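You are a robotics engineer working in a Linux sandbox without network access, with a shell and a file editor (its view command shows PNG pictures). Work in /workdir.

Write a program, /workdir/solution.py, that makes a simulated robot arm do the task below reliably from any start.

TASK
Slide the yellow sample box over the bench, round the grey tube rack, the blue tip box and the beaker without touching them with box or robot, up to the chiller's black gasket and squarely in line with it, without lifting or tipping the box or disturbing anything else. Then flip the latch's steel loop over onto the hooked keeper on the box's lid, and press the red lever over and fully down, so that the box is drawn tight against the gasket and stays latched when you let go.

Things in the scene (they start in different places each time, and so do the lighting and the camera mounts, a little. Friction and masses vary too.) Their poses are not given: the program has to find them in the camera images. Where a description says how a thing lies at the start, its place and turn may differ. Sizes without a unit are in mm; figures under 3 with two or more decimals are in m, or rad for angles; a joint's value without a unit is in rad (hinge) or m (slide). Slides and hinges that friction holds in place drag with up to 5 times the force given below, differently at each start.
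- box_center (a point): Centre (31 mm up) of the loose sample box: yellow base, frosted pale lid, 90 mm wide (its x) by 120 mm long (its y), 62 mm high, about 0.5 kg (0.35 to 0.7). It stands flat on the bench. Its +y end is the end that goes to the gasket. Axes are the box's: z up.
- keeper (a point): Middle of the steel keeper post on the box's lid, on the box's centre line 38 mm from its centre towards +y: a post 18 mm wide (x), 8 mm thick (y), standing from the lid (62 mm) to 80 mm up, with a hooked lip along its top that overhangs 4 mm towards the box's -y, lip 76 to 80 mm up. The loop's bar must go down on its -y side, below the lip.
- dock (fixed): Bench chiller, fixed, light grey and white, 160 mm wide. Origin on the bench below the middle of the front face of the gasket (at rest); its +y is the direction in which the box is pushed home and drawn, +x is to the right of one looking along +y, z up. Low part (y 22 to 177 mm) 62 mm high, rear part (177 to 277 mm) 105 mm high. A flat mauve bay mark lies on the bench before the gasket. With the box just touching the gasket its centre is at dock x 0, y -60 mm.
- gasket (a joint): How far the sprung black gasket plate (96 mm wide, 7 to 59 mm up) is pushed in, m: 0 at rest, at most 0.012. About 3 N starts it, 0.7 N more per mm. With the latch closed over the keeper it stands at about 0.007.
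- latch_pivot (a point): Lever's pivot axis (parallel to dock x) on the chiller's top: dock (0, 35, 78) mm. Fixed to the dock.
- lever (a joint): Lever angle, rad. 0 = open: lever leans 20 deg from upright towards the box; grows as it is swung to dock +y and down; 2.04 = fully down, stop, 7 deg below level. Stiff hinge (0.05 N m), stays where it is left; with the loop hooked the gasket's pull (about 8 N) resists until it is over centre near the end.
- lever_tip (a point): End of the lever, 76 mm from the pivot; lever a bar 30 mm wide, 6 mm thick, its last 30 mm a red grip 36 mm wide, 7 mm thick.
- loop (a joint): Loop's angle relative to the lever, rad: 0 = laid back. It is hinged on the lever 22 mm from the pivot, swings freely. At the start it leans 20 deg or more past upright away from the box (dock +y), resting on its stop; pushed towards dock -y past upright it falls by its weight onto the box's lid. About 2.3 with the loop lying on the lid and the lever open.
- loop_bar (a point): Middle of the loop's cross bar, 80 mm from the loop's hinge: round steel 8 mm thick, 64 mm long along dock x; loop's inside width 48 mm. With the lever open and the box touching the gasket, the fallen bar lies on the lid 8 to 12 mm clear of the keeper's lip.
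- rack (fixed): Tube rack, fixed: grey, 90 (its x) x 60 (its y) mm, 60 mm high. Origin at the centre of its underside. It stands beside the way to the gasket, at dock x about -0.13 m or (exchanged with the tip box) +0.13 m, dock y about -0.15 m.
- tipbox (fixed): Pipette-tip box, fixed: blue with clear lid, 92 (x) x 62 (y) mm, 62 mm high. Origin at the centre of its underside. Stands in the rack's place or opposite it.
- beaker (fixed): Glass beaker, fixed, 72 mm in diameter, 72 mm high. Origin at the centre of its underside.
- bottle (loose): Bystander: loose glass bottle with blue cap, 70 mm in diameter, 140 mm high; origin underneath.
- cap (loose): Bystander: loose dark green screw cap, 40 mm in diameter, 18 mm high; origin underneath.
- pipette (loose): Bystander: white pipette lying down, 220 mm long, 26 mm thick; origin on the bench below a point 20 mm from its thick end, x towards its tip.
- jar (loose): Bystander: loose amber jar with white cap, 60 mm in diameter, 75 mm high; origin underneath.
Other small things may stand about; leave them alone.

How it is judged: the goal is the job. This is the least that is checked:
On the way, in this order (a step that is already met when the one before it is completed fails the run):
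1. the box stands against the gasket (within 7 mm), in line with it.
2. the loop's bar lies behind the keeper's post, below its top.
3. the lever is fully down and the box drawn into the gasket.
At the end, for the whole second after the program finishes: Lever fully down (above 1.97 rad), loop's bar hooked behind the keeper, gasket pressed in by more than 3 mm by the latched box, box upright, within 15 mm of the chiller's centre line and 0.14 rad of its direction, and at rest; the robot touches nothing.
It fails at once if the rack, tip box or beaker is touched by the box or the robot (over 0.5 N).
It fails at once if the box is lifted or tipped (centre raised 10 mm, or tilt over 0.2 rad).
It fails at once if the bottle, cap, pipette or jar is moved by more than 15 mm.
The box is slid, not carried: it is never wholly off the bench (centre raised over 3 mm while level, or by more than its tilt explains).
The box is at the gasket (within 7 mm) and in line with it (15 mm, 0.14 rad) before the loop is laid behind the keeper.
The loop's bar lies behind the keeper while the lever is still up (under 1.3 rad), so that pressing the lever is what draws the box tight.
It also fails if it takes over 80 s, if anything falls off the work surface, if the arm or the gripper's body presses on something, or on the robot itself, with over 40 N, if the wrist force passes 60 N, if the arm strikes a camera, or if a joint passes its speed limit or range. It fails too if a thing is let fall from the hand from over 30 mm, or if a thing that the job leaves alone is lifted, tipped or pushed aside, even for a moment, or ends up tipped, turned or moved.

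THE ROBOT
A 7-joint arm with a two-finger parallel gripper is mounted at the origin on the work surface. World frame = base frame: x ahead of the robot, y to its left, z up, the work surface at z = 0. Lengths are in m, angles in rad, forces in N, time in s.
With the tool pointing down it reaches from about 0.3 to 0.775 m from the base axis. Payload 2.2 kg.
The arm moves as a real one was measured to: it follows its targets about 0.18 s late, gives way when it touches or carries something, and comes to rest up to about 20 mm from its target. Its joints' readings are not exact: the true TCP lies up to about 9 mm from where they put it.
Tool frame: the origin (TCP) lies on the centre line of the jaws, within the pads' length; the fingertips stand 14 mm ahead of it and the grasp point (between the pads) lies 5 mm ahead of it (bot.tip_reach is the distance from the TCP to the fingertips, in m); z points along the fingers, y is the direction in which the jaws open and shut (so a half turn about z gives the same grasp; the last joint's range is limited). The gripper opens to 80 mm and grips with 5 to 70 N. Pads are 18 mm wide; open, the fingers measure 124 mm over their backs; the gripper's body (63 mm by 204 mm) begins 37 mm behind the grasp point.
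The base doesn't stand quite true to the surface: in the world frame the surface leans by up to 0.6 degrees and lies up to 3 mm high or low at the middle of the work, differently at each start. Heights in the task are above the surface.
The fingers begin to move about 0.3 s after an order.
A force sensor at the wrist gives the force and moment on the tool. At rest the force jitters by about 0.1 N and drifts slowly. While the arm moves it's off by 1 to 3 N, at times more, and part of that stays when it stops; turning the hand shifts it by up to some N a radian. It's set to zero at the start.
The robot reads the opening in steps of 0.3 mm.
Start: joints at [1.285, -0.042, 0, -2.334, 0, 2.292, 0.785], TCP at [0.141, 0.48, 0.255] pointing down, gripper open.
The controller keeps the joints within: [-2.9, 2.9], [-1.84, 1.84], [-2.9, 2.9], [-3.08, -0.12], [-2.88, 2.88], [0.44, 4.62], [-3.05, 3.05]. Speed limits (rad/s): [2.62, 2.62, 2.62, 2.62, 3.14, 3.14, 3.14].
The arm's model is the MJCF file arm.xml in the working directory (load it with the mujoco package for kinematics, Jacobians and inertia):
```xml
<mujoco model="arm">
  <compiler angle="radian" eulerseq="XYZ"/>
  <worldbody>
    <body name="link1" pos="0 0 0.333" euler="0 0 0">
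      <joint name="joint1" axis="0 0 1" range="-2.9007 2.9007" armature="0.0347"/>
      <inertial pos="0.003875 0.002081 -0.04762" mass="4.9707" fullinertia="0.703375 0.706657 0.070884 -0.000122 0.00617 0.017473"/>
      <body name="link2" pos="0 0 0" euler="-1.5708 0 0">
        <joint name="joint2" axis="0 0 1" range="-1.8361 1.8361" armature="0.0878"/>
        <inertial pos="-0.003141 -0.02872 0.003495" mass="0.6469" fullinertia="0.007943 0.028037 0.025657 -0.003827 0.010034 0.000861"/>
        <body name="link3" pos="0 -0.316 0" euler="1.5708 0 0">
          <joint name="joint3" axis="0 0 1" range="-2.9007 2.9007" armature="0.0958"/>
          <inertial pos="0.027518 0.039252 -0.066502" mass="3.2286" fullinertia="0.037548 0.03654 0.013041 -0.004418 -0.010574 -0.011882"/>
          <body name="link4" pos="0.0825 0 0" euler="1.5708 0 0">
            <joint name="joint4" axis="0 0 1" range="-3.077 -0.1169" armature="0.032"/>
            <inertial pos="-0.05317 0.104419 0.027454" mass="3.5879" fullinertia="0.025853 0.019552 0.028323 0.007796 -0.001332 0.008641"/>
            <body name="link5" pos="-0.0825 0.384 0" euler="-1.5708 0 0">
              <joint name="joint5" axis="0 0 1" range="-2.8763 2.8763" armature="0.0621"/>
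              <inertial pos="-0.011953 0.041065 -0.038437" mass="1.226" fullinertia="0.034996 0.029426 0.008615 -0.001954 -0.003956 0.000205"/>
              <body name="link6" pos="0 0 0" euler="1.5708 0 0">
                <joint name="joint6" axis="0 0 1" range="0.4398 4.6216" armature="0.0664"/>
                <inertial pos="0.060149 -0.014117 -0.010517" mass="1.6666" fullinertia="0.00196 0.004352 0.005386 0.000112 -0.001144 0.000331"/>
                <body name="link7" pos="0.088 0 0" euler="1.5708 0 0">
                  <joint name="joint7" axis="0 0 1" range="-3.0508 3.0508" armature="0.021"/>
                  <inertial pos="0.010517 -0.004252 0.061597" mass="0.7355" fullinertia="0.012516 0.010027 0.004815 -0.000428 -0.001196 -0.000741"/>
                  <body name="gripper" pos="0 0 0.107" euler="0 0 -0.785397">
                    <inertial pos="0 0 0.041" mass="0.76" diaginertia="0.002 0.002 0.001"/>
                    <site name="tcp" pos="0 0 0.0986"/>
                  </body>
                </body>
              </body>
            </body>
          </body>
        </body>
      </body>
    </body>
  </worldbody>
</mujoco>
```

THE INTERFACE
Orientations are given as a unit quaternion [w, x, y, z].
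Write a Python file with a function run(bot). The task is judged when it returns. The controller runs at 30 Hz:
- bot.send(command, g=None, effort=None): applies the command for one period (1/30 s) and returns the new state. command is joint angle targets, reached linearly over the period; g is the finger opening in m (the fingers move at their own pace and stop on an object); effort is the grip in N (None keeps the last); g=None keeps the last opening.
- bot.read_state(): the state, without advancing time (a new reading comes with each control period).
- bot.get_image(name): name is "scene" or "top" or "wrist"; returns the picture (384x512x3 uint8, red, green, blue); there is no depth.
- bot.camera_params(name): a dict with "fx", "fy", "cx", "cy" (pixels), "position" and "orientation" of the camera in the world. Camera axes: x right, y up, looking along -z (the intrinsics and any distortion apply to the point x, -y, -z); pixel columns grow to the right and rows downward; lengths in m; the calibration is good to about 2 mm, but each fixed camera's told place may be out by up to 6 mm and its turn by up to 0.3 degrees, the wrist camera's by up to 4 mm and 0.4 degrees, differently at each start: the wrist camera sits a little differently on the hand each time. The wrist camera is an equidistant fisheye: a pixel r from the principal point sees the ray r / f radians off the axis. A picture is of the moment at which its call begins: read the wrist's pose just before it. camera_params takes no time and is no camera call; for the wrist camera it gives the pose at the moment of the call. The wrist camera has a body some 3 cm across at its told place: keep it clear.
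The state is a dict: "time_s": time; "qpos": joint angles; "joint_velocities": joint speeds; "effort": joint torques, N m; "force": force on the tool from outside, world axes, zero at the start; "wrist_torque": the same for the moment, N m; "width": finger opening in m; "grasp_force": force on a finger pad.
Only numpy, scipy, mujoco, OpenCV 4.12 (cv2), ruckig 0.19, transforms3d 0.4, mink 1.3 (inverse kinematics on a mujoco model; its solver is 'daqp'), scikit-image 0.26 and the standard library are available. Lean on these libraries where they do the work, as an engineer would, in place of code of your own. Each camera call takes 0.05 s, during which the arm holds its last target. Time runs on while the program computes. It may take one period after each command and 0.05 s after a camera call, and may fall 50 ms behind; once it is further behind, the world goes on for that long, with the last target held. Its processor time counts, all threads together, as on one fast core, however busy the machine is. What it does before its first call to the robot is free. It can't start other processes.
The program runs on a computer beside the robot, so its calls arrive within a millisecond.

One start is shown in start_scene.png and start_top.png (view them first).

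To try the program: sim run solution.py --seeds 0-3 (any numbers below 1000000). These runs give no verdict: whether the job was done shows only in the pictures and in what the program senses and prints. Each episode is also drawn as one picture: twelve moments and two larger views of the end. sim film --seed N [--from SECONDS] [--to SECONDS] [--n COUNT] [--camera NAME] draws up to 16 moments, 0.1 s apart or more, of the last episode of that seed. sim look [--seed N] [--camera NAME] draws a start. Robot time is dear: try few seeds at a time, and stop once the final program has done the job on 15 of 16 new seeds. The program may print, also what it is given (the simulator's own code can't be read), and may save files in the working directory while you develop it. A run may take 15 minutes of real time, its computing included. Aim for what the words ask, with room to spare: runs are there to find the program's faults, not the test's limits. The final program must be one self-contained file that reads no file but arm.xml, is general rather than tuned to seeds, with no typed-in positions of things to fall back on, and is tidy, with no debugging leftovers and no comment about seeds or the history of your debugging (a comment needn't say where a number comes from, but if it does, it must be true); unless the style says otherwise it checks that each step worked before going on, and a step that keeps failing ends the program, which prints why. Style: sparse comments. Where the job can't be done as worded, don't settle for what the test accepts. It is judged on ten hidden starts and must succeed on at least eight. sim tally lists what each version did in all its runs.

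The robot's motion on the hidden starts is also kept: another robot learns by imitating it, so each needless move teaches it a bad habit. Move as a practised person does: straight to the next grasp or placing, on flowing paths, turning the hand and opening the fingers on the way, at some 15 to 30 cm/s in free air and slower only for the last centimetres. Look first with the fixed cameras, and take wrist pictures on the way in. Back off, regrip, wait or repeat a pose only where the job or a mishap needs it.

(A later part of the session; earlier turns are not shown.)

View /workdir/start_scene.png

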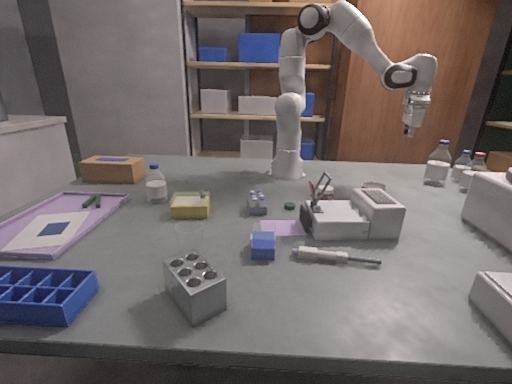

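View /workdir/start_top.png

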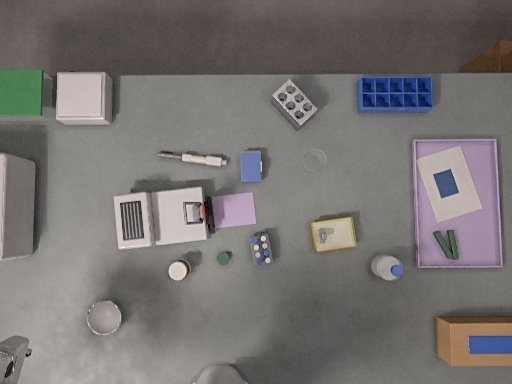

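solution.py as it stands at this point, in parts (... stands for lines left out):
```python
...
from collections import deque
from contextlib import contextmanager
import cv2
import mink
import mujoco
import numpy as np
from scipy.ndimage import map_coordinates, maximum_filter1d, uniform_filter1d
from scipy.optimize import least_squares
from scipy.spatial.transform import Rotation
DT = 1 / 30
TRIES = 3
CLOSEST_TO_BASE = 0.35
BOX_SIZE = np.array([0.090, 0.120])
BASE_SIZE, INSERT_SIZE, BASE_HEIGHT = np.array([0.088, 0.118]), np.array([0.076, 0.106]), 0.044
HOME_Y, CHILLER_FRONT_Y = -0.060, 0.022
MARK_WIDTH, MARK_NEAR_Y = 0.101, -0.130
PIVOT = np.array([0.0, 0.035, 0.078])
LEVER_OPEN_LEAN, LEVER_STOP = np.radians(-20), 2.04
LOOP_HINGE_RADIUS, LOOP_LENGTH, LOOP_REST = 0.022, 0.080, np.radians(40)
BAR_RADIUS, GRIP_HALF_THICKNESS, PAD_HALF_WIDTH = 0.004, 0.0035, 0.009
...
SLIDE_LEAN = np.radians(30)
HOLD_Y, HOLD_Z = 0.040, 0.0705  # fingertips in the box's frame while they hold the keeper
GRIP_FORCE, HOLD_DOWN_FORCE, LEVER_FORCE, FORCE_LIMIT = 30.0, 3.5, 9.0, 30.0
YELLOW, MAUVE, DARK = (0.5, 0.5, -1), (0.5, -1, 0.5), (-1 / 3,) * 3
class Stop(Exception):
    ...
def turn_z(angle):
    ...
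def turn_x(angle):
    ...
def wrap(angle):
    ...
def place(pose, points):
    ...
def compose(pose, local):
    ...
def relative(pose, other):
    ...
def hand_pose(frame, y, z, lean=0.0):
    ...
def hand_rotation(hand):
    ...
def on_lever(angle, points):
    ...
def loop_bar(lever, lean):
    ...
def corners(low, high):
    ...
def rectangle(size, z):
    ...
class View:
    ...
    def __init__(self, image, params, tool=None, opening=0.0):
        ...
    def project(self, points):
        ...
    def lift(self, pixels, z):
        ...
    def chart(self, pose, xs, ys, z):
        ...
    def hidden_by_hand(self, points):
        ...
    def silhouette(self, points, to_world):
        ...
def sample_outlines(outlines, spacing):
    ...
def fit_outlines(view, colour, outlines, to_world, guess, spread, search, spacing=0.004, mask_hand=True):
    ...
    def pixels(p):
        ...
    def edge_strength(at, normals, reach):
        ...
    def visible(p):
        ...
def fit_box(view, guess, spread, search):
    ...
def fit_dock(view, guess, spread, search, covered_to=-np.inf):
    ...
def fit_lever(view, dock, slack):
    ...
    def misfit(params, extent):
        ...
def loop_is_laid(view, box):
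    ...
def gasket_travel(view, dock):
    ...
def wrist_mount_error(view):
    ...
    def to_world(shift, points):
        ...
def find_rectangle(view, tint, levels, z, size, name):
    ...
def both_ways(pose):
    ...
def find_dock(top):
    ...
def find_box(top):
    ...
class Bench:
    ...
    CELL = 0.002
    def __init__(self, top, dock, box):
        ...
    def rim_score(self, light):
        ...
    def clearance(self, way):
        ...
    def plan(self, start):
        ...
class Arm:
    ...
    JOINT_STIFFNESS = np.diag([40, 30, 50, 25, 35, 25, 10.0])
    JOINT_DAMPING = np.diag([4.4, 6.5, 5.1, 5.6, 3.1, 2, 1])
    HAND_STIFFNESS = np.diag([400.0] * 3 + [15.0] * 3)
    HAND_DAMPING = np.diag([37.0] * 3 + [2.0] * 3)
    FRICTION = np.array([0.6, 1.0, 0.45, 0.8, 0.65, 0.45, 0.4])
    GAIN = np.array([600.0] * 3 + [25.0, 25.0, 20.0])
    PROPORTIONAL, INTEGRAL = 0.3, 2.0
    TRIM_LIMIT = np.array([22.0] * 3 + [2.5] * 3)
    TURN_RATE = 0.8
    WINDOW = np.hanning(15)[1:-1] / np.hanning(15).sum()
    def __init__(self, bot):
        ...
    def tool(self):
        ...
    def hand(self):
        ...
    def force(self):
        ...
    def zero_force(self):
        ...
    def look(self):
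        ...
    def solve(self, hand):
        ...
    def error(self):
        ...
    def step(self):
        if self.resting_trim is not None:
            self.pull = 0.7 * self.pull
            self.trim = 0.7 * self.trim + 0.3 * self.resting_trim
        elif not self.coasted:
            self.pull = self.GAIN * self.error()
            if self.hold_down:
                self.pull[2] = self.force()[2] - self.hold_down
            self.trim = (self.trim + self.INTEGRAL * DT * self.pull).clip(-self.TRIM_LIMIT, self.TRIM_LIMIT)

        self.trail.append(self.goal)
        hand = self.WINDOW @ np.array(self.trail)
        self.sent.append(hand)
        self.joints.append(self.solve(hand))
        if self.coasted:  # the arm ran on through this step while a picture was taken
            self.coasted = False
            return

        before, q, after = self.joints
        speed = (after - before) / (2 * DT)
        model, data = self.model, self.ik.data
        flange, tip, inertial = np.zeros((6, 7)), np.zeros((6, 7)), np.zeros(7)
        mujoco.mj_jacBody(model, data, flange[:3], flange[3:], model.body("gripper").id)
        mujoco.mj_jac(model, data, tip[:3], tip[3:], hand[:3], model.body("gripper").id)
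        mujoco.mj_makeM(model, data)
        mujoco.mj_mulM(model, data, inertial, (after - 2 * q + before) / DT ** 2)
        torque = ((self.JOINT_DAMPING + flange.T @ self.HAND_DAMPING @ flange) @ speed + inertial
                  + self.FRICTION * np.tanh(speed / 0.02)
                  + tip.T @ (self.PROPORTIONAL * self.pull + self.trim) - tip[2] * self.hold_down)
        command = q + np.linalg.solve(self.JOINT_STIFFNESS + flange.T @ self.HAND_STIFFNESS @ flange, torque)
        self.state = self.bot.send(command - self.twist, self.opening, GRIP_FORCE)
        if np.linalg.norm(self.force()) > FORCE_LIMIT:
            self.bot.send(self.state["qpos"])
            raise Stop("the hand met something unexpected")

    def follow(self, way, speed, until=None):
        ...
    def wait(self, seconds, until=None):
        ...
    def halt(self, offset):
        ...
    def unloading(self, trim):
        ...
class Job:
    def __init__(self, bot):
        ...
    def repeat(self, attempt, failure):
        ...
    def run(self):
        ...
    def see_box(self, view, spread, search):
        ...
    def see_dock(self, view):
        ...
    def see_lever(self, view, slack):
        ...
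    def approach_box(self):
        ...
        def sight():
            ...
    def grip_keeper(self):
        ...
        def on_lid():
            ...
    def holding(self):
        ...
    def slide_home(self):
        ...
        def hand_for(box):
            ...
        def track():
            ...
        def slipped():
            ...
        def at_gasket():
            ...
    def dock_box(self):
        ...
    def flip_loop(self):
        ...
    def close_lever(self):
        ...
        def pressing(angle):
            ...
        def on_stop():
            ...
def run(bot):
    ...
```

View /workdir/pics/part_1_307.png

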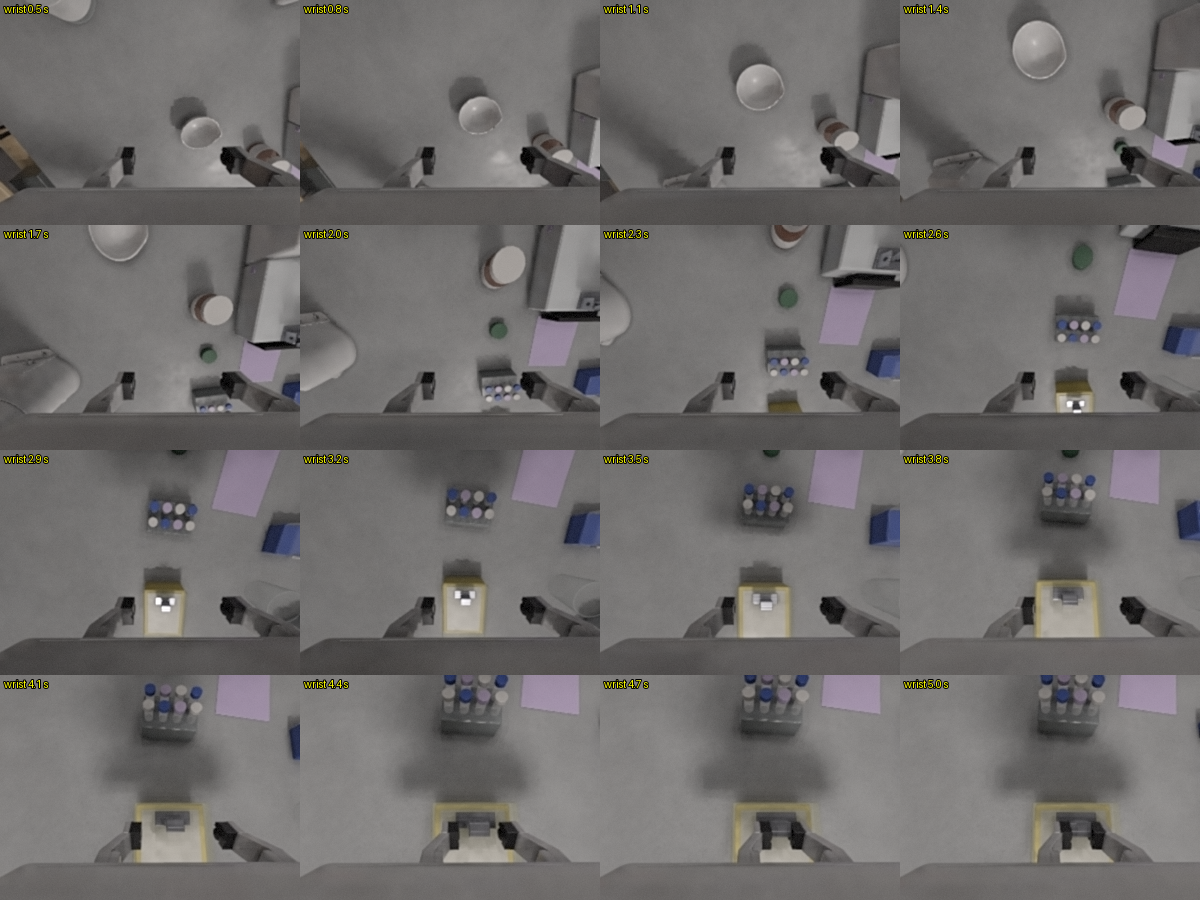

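```bash
cd /workdir && sim run solution.py --seeds 308-311 2>&1 | tail -60
```

```text
seed 308: ran (16.0 s, 0.13 s of it while the program computed)
  peaks (forces smoothed over 0.04 s; joint_speed as a share of its limit): {'wrist_N': 14.46, 'joint_speed': 0.4}
  printed:
    the wrist camera does not show the box
    box at the gasket, 1.9 mm aside and turned -0.003 rad
    loop behind the keeper
    lever down, gasket pressed in 5.0 mm
    done: the box is latched
seed 309: ran (15.25 s, 0.13 s of it while the program computed)
  peaks (forces smoothed over 0.04 s; joint_speed as a share of its limit): {'wrist_N': 15.28, 'joint_speed': 0.4}
  printed:
    box at the gasket, 2.3 mm aside and turned -0.001 rad
    loop behind the keeper
    lever down, gasket pressed in 5.5 mm
    done: the box is latched
seed 310: ran (14.86 s, 0.14 s of it while the program computed)
  peaks (forces smoothed over 0.04 s; joint_speed as a share of its limit): {'wrist_N': 14.13, 'joint_speed': 0.44}
  printed:
    box at the gasket, 1.5 mm aside and turned 0.026 rad
    loop behind the keeper
    lever down, gasket pressed in 6.0 mm
    done: the box is latched
seed 311: ran (15.17 s, 0.12 s of it while the program computed)
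  peaks (forces smoothed over 0.04 s; joint_speed as a share of its limit): {'wrist_N': 13.36, 'joint_speed': 0.36}
  printed:
    box at the gasket, 0.8 mm aside and turned -0.029 rad
    loop behind the keeper
    lever down, gasket pressed in 6.0 mm
    done: the box is latched
seed 308 drawn, picture: /workdir/pics/film_43_308.png
seed 309 drawn, picture: /workdir/pics/film_43_309.png
seed 310 drawn, picture: /workdir/pics/film_43_310.png
seed 311 drawn, picture: /workdir/pics/film_43_311.png
4 run
```

```bash
cd /workdir && python3 -c "
import cv2,numpy as np
ims=[cv2.imread(f'pics/film_43_{s}.png') for s in range(308,312)]
c=[i[675:] for i in ims]
m=np.vstack([np.hstack(c[:2]),np.hstack(c[2:])])
cv2.imwrite('/tmp/m.png',m)
"; sim film --seed 308 --from 2.2 --to 4.6 --n 16 --camera wrist
```

View /tmp/m.png

```text
picture: /workdir/pics/part_2_308.png
```

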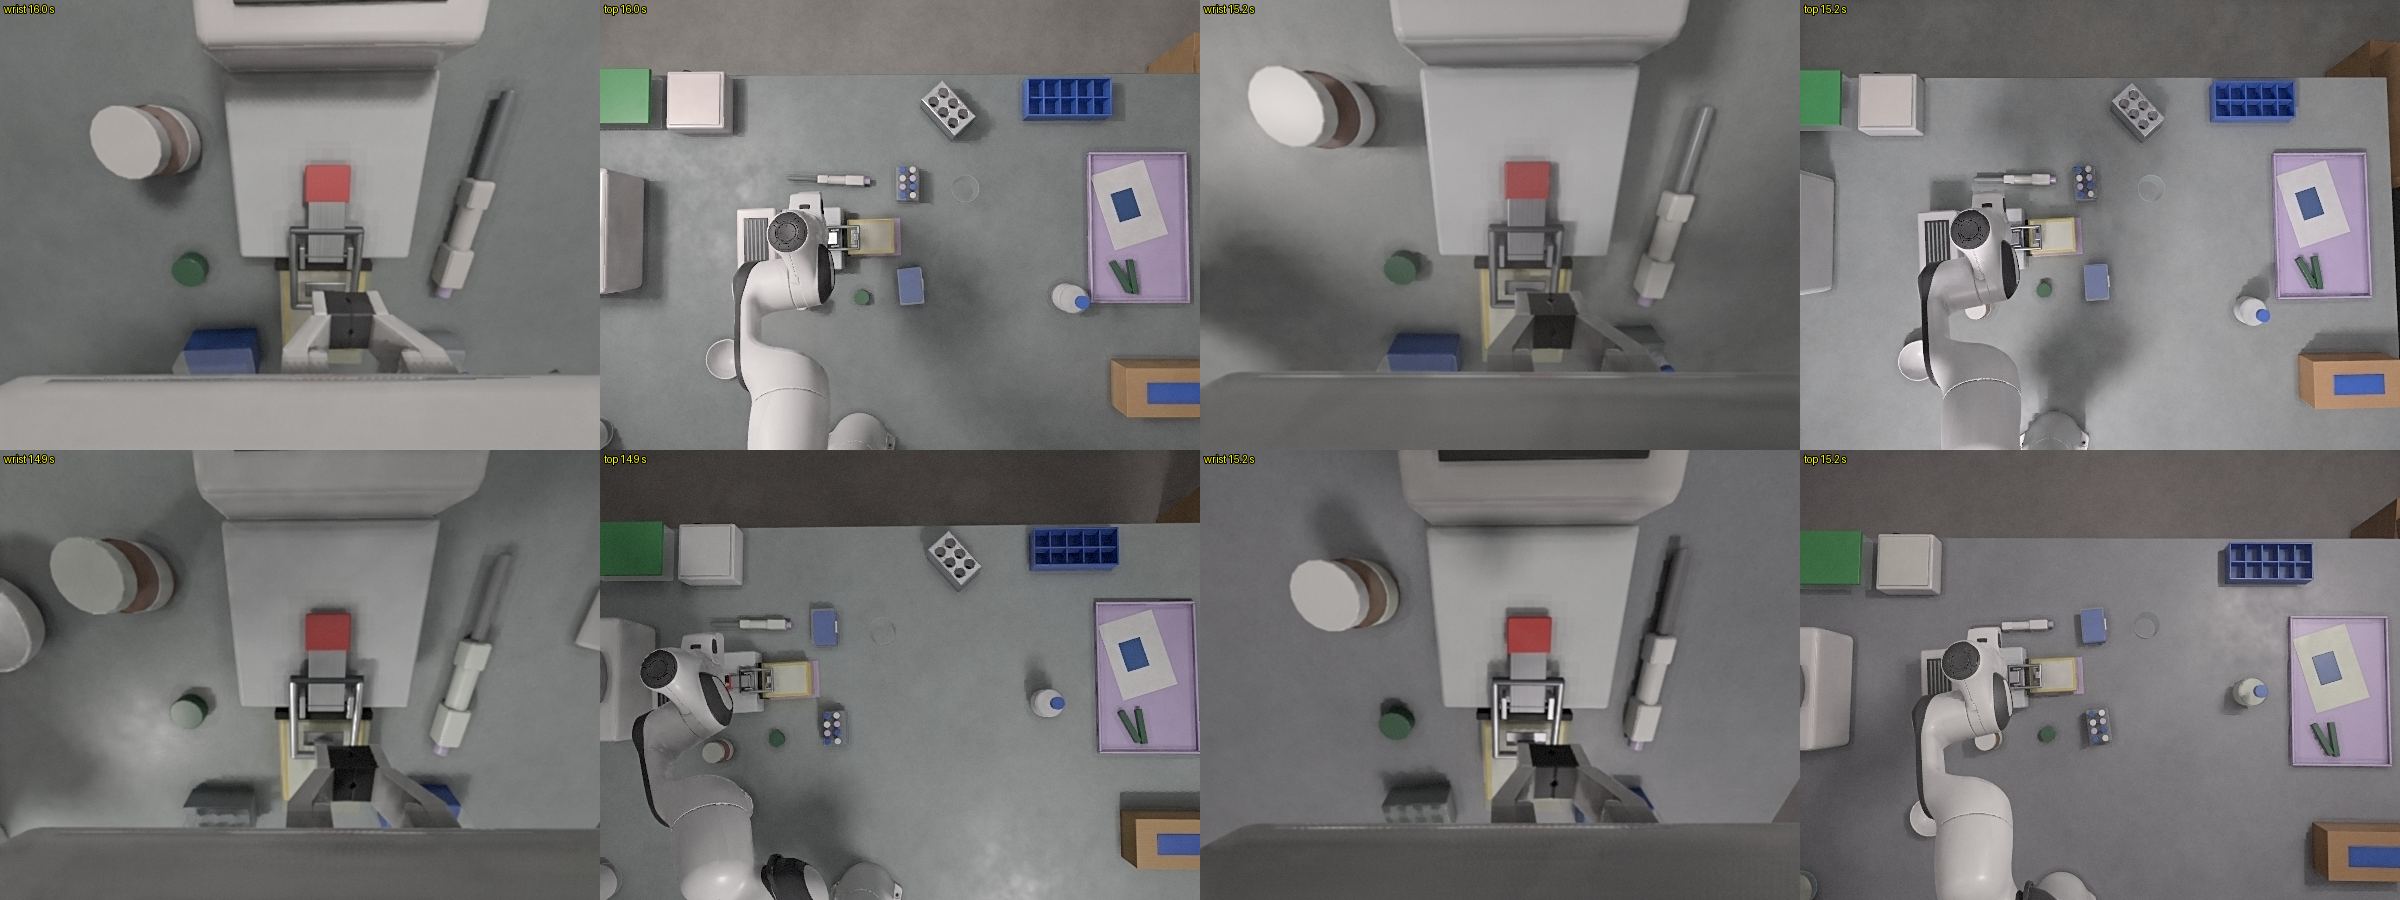

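View /workdir/pics/part_2_308.png

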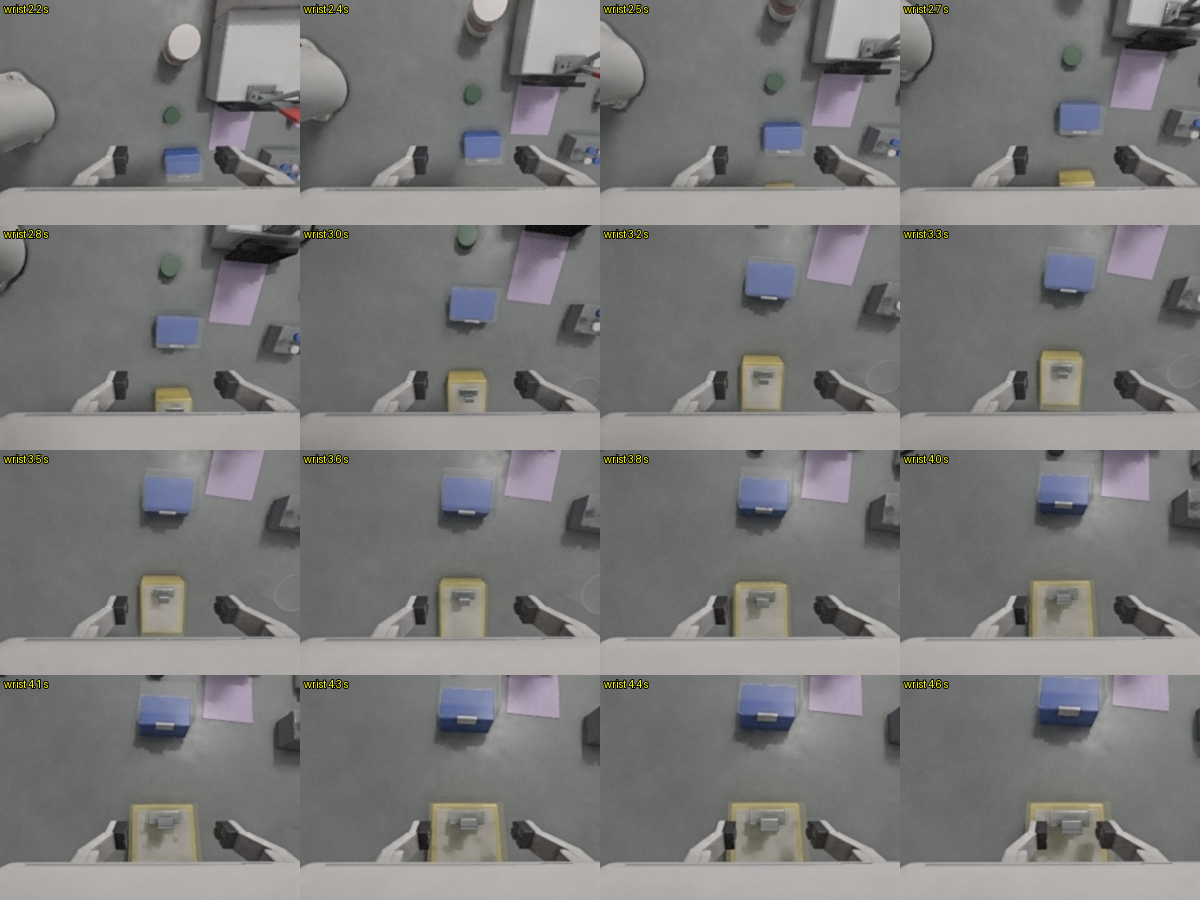

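```bash
cd /workdir && sim run solution.py --seeds 312-315 2>&1 | tail -60; python3 -c "
import cv2,numpy as np,glob
ims=[cv2.imread(glob.glob(f'pics/film_*_{s}.png')[0]) for s in range(312,316)]
c=[i[675:] for i in ims]
m=np.vstack([np.hstack(c[:2]),np.hstack(c[2:])])
cv2.imwrite('/tmp/m.png',m)
"; md5sum solution.py; sim tally
```

View /tmp/m.png

```text
seed 312: ran (13.52 s, 0.12 s of it while the program computed)
  peaks (forces smoothed over 0.04 s; joint_speed as a share of its limit): {'wrist_N': 18.82, 'joint_speed': 0.43}
  printed:
    box at the gasket, -1.0 mm aside and turned 0.012 rad
    loop behind the keeper
    stopped: the hand met something unexpected
seed 313: ran (15.22 s, 0.13 s of it while the program computed)
  peaks (forces smoothed over 0.04 s; joint_speed as a share of its limit): {'wrist_N': 14.45, 'joint_speed': 0.35}
  printed:
    box at the gasket, 3.7 mm aside and turned 0.020 rad
    loop behind the keeper
    lever down, gasket pressed in 6.0 mm
    done: the box is latched
seed 314: ran (15.67 s, 0.15 s of it while the program computed)
  peaks (forces smoothed over 0.04 s; joint_speed as a share of its limit): {'wrist_N': 13.32, 'joint_speed': 0.39}
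  printed:
    box at the gasket, 2.2 mm aside and turned -0.004 rad
    loop behind the keeper
    lever down, gasket pressed in 5.5 mm
    done: the box is latched
seed 315: ran (14.47 s, 0.12 s of it while the program computed)
  peaks (forces smoothed over 0.04 s; joint_speed as a share of its limit): {'wrist_N': 14.87, 'joint_speed': 0.44}
  printed:
    box at the gasket, -1.2 mm aside and turned 0.002 rad
    loop behind the keeper
    lever down, gasket pressed in 6.0 mm
    done: the box is latched
seed 312 drawn, picture: /workdir/pics/film_47_312.png
seed 313 drawn, picture: /workdir/pics/film_47_313.png
seed 314 drawn, picture: /workdir/pics/film_47_314.png
seed 315 drawn, picture: /workdir/pics/film_47_315.png
4 run
f255ded3bbb66993f056995498356e64  solution.py
version 1, probe.py: 1 runs, on seeds 0; peak wrist force 1 N, highest fall 0 mm, largest shift of a thing to be left alone 0 mm
version 2, probe2.py: 12 runs, on seeds 1-12; peak wrist force 0 N, highest fall 0 mm, largest shift of a thing to be left alone 0 mm
version 3, dev.py: 1 runs, on seeds 0; peak wrist force 31 N, highest fall 0 mm, largest shift of a thing to be left alone 0 mm
version 4, dev.py: 1 runs, on seeds 1; peak wrist force 12 N, highest fall 0 mm, largest shift of a thing to be left alone 0 mm
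version 5, dev.py: 3 runs, on seeds 2-4; peak wrist force 14 N, highest fall 0 mm, largest shift of a thing to be left alone 0 mm
version 6, dev.py: 3 runs, on seeds 3-5; peak wrist force 16 N, highest fall 0 mm, largest shift of a thing to be left alone 0 mm
version 7, dev.py: 4 runs, on seeds 5-8; peak wrist force 15 N, highest fall 0 mm, largest shift of a thing to be left alone 0 mm
version 8, dev_faults.py: 1 runs, on seeds 9; peak wrist force 16 N, highest fall 0 mm, largest shift of a thing to be left alone 0 mm
version 9, solution.py: 4 runs, on seeds 200-203; peak wrist force 14 N, highest fall 0 mm, largest shift of a thing to be left alone 0 mm
version 10, dev.py: 1 runs, on seeds 203; peak wrist force 14 N, highest fall 0 mm, largest shift of a thing to be left alone 0 mm
version 11, solution.py as it stands: 16 runs, on seeds 300-315; peak wrist force 19 N, highest fall 0 mm, largest shift of a thing to be left alone 0 mm
```

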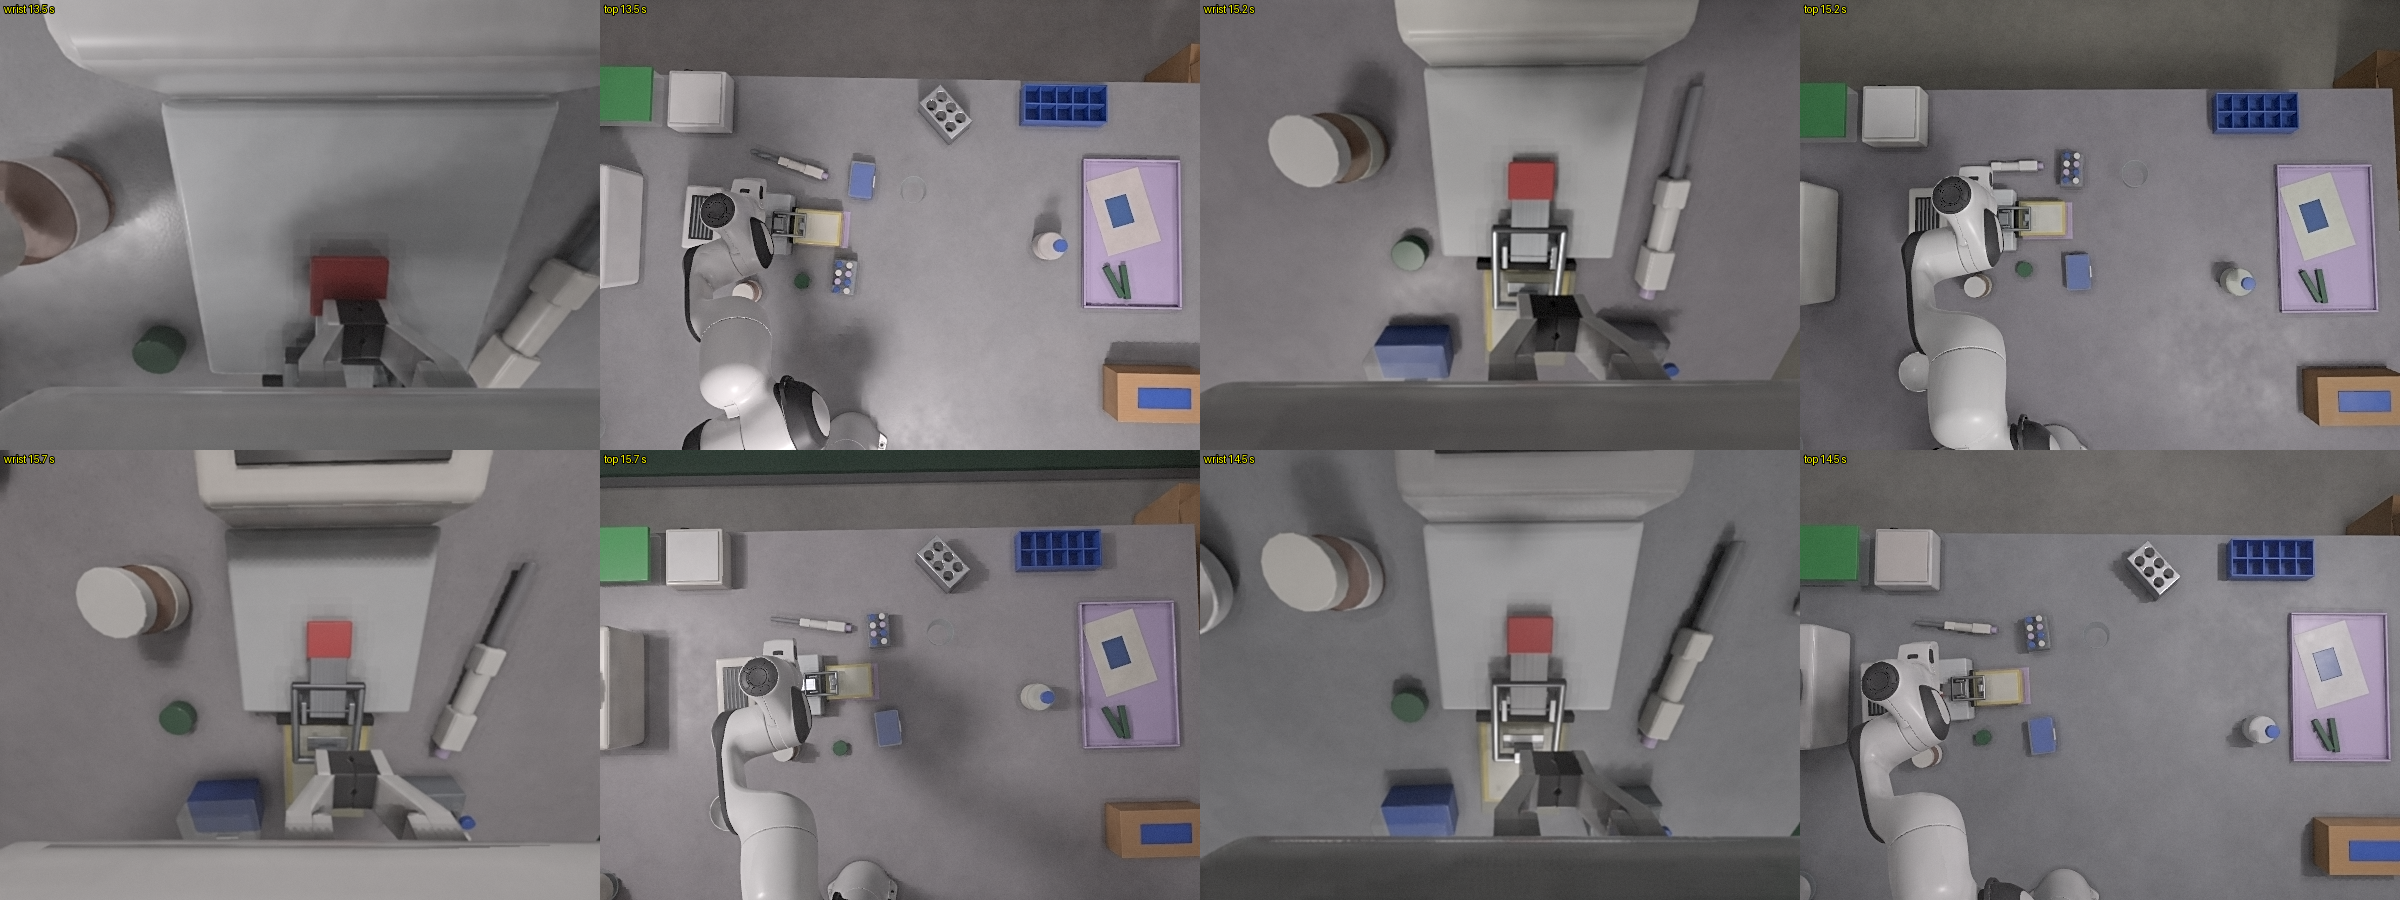

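```bash
cd /workdir && sim film --seed 312 --from 12.0 --to 13.5 --n 16 --camera wrist; sim film --seed 312 --from 12.0 --to 13.5 --n 16 --camera scene; sed -n 385,450p solution.py; ls data | head -30; sed -n 1,60p hook.py
```

```text
picture: /workdir/pics/part_3_312.png
picture: /workdir/pics/part_4_312.png
            raise Stop("there is no clear way to the gasket")
        return ways[np.argmax(rooms >= min(0.030, rooms.max() - 0.002))]


# ---------------------------------------------------------------- motion

class Arm:
    """Follows a smoothed stream of hand poses, making up for the servo's lag, friction and sag."""

    JOINT_STIFFNESS = np.diag([40, 30, 50, 25, 35, 25, 10.0])
    JOINT_DAMPING = np.diag([4.4, 6.5, 5.1, 5.6, 3.1, 2, 1])
    HAND_STIFFNESS = np.diag([400.0] * 3 + [15.0] * 3)
    HAND_DAMPING = np.diag([37.0] * 3 + [2.0] * 3)
    FRICTION = np.array([0.6, 1.0, 0.45, 0.8, 0.65, 0.45, 0.4])
    GAIN = np.array([600.0] * 3 + [25.0, 25.0, 20.0])
    PROPORTIONAL, INTEGRAL = 0.3, 2.0
    TRIM_LIMIT = np.array([22.0] * 3 + [2.5] * 3)
    TURN_RATE = 0.8
    WINDOW = np.hanning(15)[1:-1] / np.hanning(15).sum()

    def __init__(self, bot):
        self.bot = bot
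        self.model = mujoco.MjModel.from_xml_path("arm.xml")
        self.data = mujoco.MjData(self.model)
        self.ik = mink.Configuration(self.model)
        self.reach_task = mink.FrameTask("tcp", "site", position_cost=1.0, orientation_cost=0.3)
        self.posture_task = mink.PostureTask(self.model, cost=[0, 0, 0.003, 0, 0, 0, 0])
        self.limits = [mink.ConfigurationLimit(self.model, min_distance_from_limits=0.05)]

        self.mount_error = np.zeros(3)
        self.twist = np.zeros(7)  # true joint angles less their readings
        self.state = bot.read_state()
        q = np.array(self.state["qpos"])
        self.ik.update(q)
        self.posture_task.set_target(q)
        self.goal = self.hand()
        self.trail = deque([self.goal] * len(self.WINDOW), maxlen=len(self.WINDOW))
        self.sent = deque([self.goal] * 4, maxlen=4)
        self.joints = deque([q] * 3, maxlen=3)
        self.pull, self.trim = np.zeros(6), np.zeros(6)
        self.tare = np.zeros(3)
        self.resting_trim = None
        self.hold_down = 0.0
        self.opening = None
        self.coasted = False

    def tool(self):
        self.data.qpos[:] = self.state["qpos"] + self.twist
        mujoco.mj_kinematics(self.model, self.data)
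        return self.data.site_xpos[0].copy(), self.data.site_xmat[0].reshape(3, 3).copy()

    def hand(self):
        position, rotation = self.tool()
        yaw = np.arctan2(rotation[1, 1], rotation[0, 1])
        return np.r_[position + self.bot.tip_reach * rotation[:, 2], yaw, np.arcsin(rotation[2, 0])]

    def force(self):
        return self.state["force"] - self.tare

    def zero_force(self):
        self.tare = np.array(self.state["force"])

    def look(self):
        self.state = self.bot.read_state()
        (position, rotation), params = self.tool(), self.bot.camera_params("wrist")
        view = View(self.bot.get_image("wrist"), params, (position, rotation), self.state["width"])
probe.pkl
run_01f370.pkl
run_050300.pkl
run_101081.pkl
run_141baf.pkl
run_1acbcc.pkl
run_253bff.pkl
run_33b2a2.pkl
run_3cf5c8.pkl
run_6f87e8.pkl
run_8aabef.pkl
run_9cae75.pkl
start_01f370.pkl
start_101081.pkl
start_1acbcc.pkl
start_253bff.pkl
start_33b2a2.pkl
start_3cf5c8.pkl
start_459a57.pkl
start_6f87e8.pkl
start_8aabef.pkl
start_9cae75.pkl
start_e0149d.pkl
start_f3a513.pkl


import pickle as _pk, hashlib as _h, sys as _sys, time as _time
_LOG={'st':[],'im':[],'fit':[]}
class _Spy:
    def __init__(s,b): s.b=b; s.tip_reach=b.tip_reach
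    def read_state(s): return s.b.read_state()
    def camera_params(s,n): return s.b.camera_params(n)
    def get_image(s,n):
        st,c=s.b.read_state(),s.b.camera_params(n); im=s.b.get_image(n); _LOG['im'].append((n,st,c,im)); return im
    def send(s,q,g=None,e=None):
        r=s.b.send(q,g,e); f=_sys._getframe(1); a=f.f_locals['self']; names=[]
        while f: names.append(f.f_code.co_name); f=f.f_back
        ph=next((n for n in names if hasattr(Job,n) and n not in('repeat','run')),'?')
        _LOG['st'].append(dict(r,cmd=np.array(q),g=g,ref=a.sent[0].copy(),trim=a.trim.copy(),tare=a.tare.copy(),phase=ph)); return r
_fo=fit_outlines
def fit_outlines(view,colour,outlines,to_world,guess,*a,**k):
    r=_fo(view,colour,outlines,to_world,guess,*a,**k); p=sample_outlines(outlines,.004)[0]
    _LOG['fit'].append(dict(im=len(_LOG['im'])-1 if view.tool else 0,colour=colour,guess=np.array(guess),out=None if r is None else r.copy(),px0=view.project(to_world(np.array(guess),p)),px=None if r is None else view.project(to_world(r,p)),eye=view.eye.copy())); return r
_fl,_ll=fit_lever,loop_is_laid
def fit_lever(v,d,s):
    r=_fl(v,d,s); print('  [lever]',None if r is None else ((relative(d,r[0])[:3]*1e3).round(1),round(r[1],3))); return r
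def loop_is_laid(view,box):
    l = view.chart(box, np.linspace(-0.029, -0.021, 9), np.arange(-0.004, 0.032, 0.001), 0.066).mean(axis=(1, 2)); t=1-l[4:]/l[:-4]; print('  [bar]',t.max().round(3),t.argmax()); return _ll(view,box)
_run=run
def run(bot):
    try: _run(_Spy(bot))
    finally:
        k=_h.md5(_LOG['im'][0][2]['position'].tobytes()).hexdigest()[:6]; print('log',k)
        _pk.dump(_LOG,open(f'data/run_{k}.pkl','wb'))
```

View /workdir/pics/part_3_312.png

```bash
cd /workdir && python3 -c "
import pickle,glob,numpy as np,os
for f in sorted(glob.glob('data/run_*.pkl'),key=os.path.getmtime):
    L=pickle.load(open(f,'rb')); st=[s for s in L['st'] if 'lever' in s['phase']]
    if not st: continue
    F=np.array([np.linalg.norm(s['force']-s['tare']) for s in st]); i=F.argmax()
    print(f,F[max(0,i-5):i+6].round(1))
"
```

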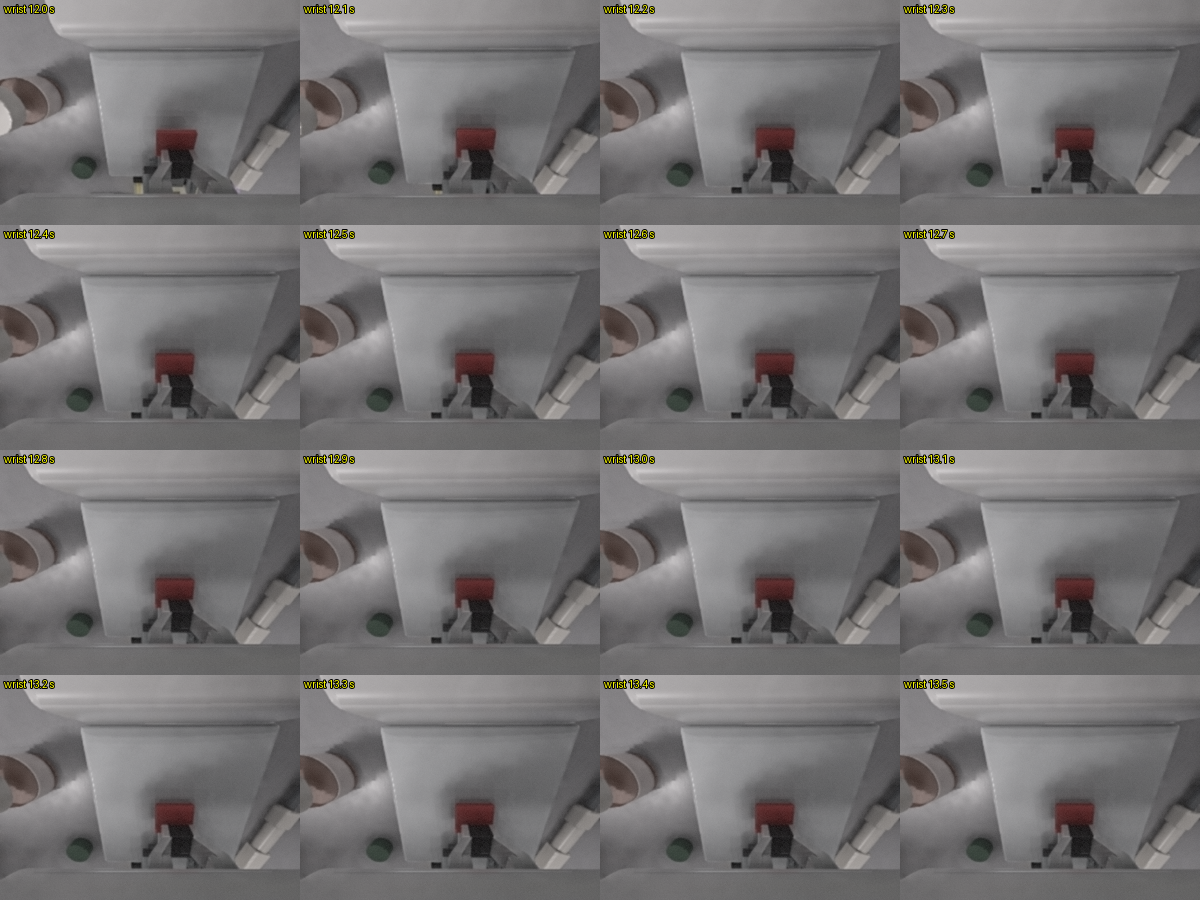

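```text
data/run_141baf.pkl [23.1 24.3 25.5 26.4 27.5 28.6]
data/run_253bff.pkl [ 3.8  3.8  3.5  3.1  5.4 16.   4.3  7.6  5.6  1.9  1.1]
data/run_33b2a2.pkl [ 3.2  3.4  3.3  3.4  3.2 15.2 10.2  5.7  9.9  9.3 10.5]
data/run_9cae75.pkl [10.4 10.8 12.3 13.4 14.5 15.7 12.5  5.6  6.2  0.6  1.5]
data/run_101081.pkl [ 2.4  3.1  2.7  3.3  6.3 16.6  1.5  9.5  9.9 11.7 10.8]
data/run_3cf5c8.pkl [ 9.1 10.5 11.8 13.  14.3 15.6 12.3  6.5  7.3  1.   1.2]
data/run_8aabef.pkl [ 2.7  2.4  2.7  2.5  2.4 25.1  6.8  3.6  9.3  8.5  9. ]
data/run_1acbcc.pkl [ 2.7  2.7  2.8  3.   3.5 21.4  9.9  4.2  8.4  8.2  8.4]
data/run_01f370.pkl [ 2.5  2.1  2.4  1.9  1.6 24.1  9.4  2.8 10.5  9.4 10.1]
data/run_6f87e8.pkl [ 2.4  3.   2.8  2.4  2.2 25.5  1.7  1.  13.7 12.8 12.2]
data/run_050300.pkl [ 2.7  3.4  3.   3.1  3.  24.5  6.   6.5  7.3  8.1  8.1]
```

```bash
cd /workdir && cp solution.py solution_as_trialled.py && python3 - <<'E'
s=open('solution.py').read()
a="""        self.tare = np.zeros(3)
        self.resting_trim"""
assert s.count(a)==1
s=s.replace(a,"""        self.tare = np.zeros(3)
        self.loads = deque([0.0], maxlen=2)
        self.resting_trim""")
a="""        if np.linalg.norm(self.force()) > FORCE_LIMIT:
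"""
assert s.count(a)==1
s=s.replace(a,"""        self.loads.append(np.linalg.norm(self.force()))
        if min(self.loads) > FORCE_LIMIT:  # one high reading is only a tap, as when the lever lands on its stop
""")
open('solution.py','w').write(s)
E
diff solution_as_trialled.py solution.py
cat > replay.py <<'E'
import pickle,glob,os,copy,io,contextlib,numpy as np
import solution as new, solution_as_trialled as old
class Replay:
    tip_reach=0.014
    def __init__(s,L,spike=0):
        s.st=copy.deepcopy(L['st']); s.im=list(L['im']); s.i=0; s.cmds=[]; s.cur=s.im[0][1]
        k=[j for j,x in enumerate(s.st) if 'lever' in x['phase']]
        s.peak=max(k,key=lambda j:np.linalg.norm(s.st[j]['force']-s.st[j]['tare']))
        for j in range(s.peak,s.peak+spike): s.st[j]['force']=s.st[j]['tare']+[0,0,36.]
    def read_state(s): return s.im[0][1] if s.im else s.cur
    def camera_params(s,n):
        return s.im[0][2] if s.im[0][0]==n and not getattr(s,'top',None) else (s.__dict__.pop('top') if n=='top' else s.im[0][2])
    def get_image(s,n):
        m=s.im.pop(0); assert m[0]==n
        if n=='top': s.top=m[2]
        return m[3]
    def send(s,q,g=None,e=None):
        s.cmds.append(np.r_[q,-1 if g is None else g]); s.cur=s.st[min(s.i,len(s.st)-1)]; s.i+=1; return s.cur
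f=sorted(glob.glob('data/run_*.pkl'),key=os.path.getmtime)[-1]; L=pickle.load(open(f,'rb')); print(f,len(L['st']),'steps')
for spike,name in((0,'as recorded'),(1,'one 36 N reading'),(6,'sustained 36 N')):
    r={}
    for m in(old,new):
        b=Replay(L,spike); o=io.StringIO()
        with contextlib.redirect_stdout(o): m.run(b)
        r[m]=np.array(b.cmds); print(f'{name:18}{m.__name__:22}{len(b.cmds)} steps (peak at {b.peak}):',o.getvalue().strip().split('\n')[-1])
    if not spike: print('   commands identical:',np.array_equal(r[old],r[new]))
E
python3 replay.py
```

```text
425a426
>         self.loads = deque([0.0], maxlen=2)
506c507,508
<         if np.linalg.norm(self.force()) > FORCE_LIMIT:
---
>         self.loads.append(np.linalg.norm(self.force()))
>         if min(self.loads) > FORCE_LIMIT:  # one high reading is only a tap, as when the lever lands on its stop
data/run_050300.pkl 391 steps
as recorded       solution_as_trialled  391 steps (peak at 350): done: the box is latched
as recorded       solution              391 steps (peak at 350): done: the box is latched
   commands identical: True
one 36 N reading  solution_as_trialled  352 steps (peak at 350): stopped: the hand met something unexpected
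one 36 N reading  solution              391 steps (peak at 350): done: the box is latched
sustained 36 N    solution_as_trialled  352 steps (peak at 350): stopped: the hand met something unexpected
sustained 36 N    solution              353 steps (peak at 350): stopped: the hand met something unexpected
```

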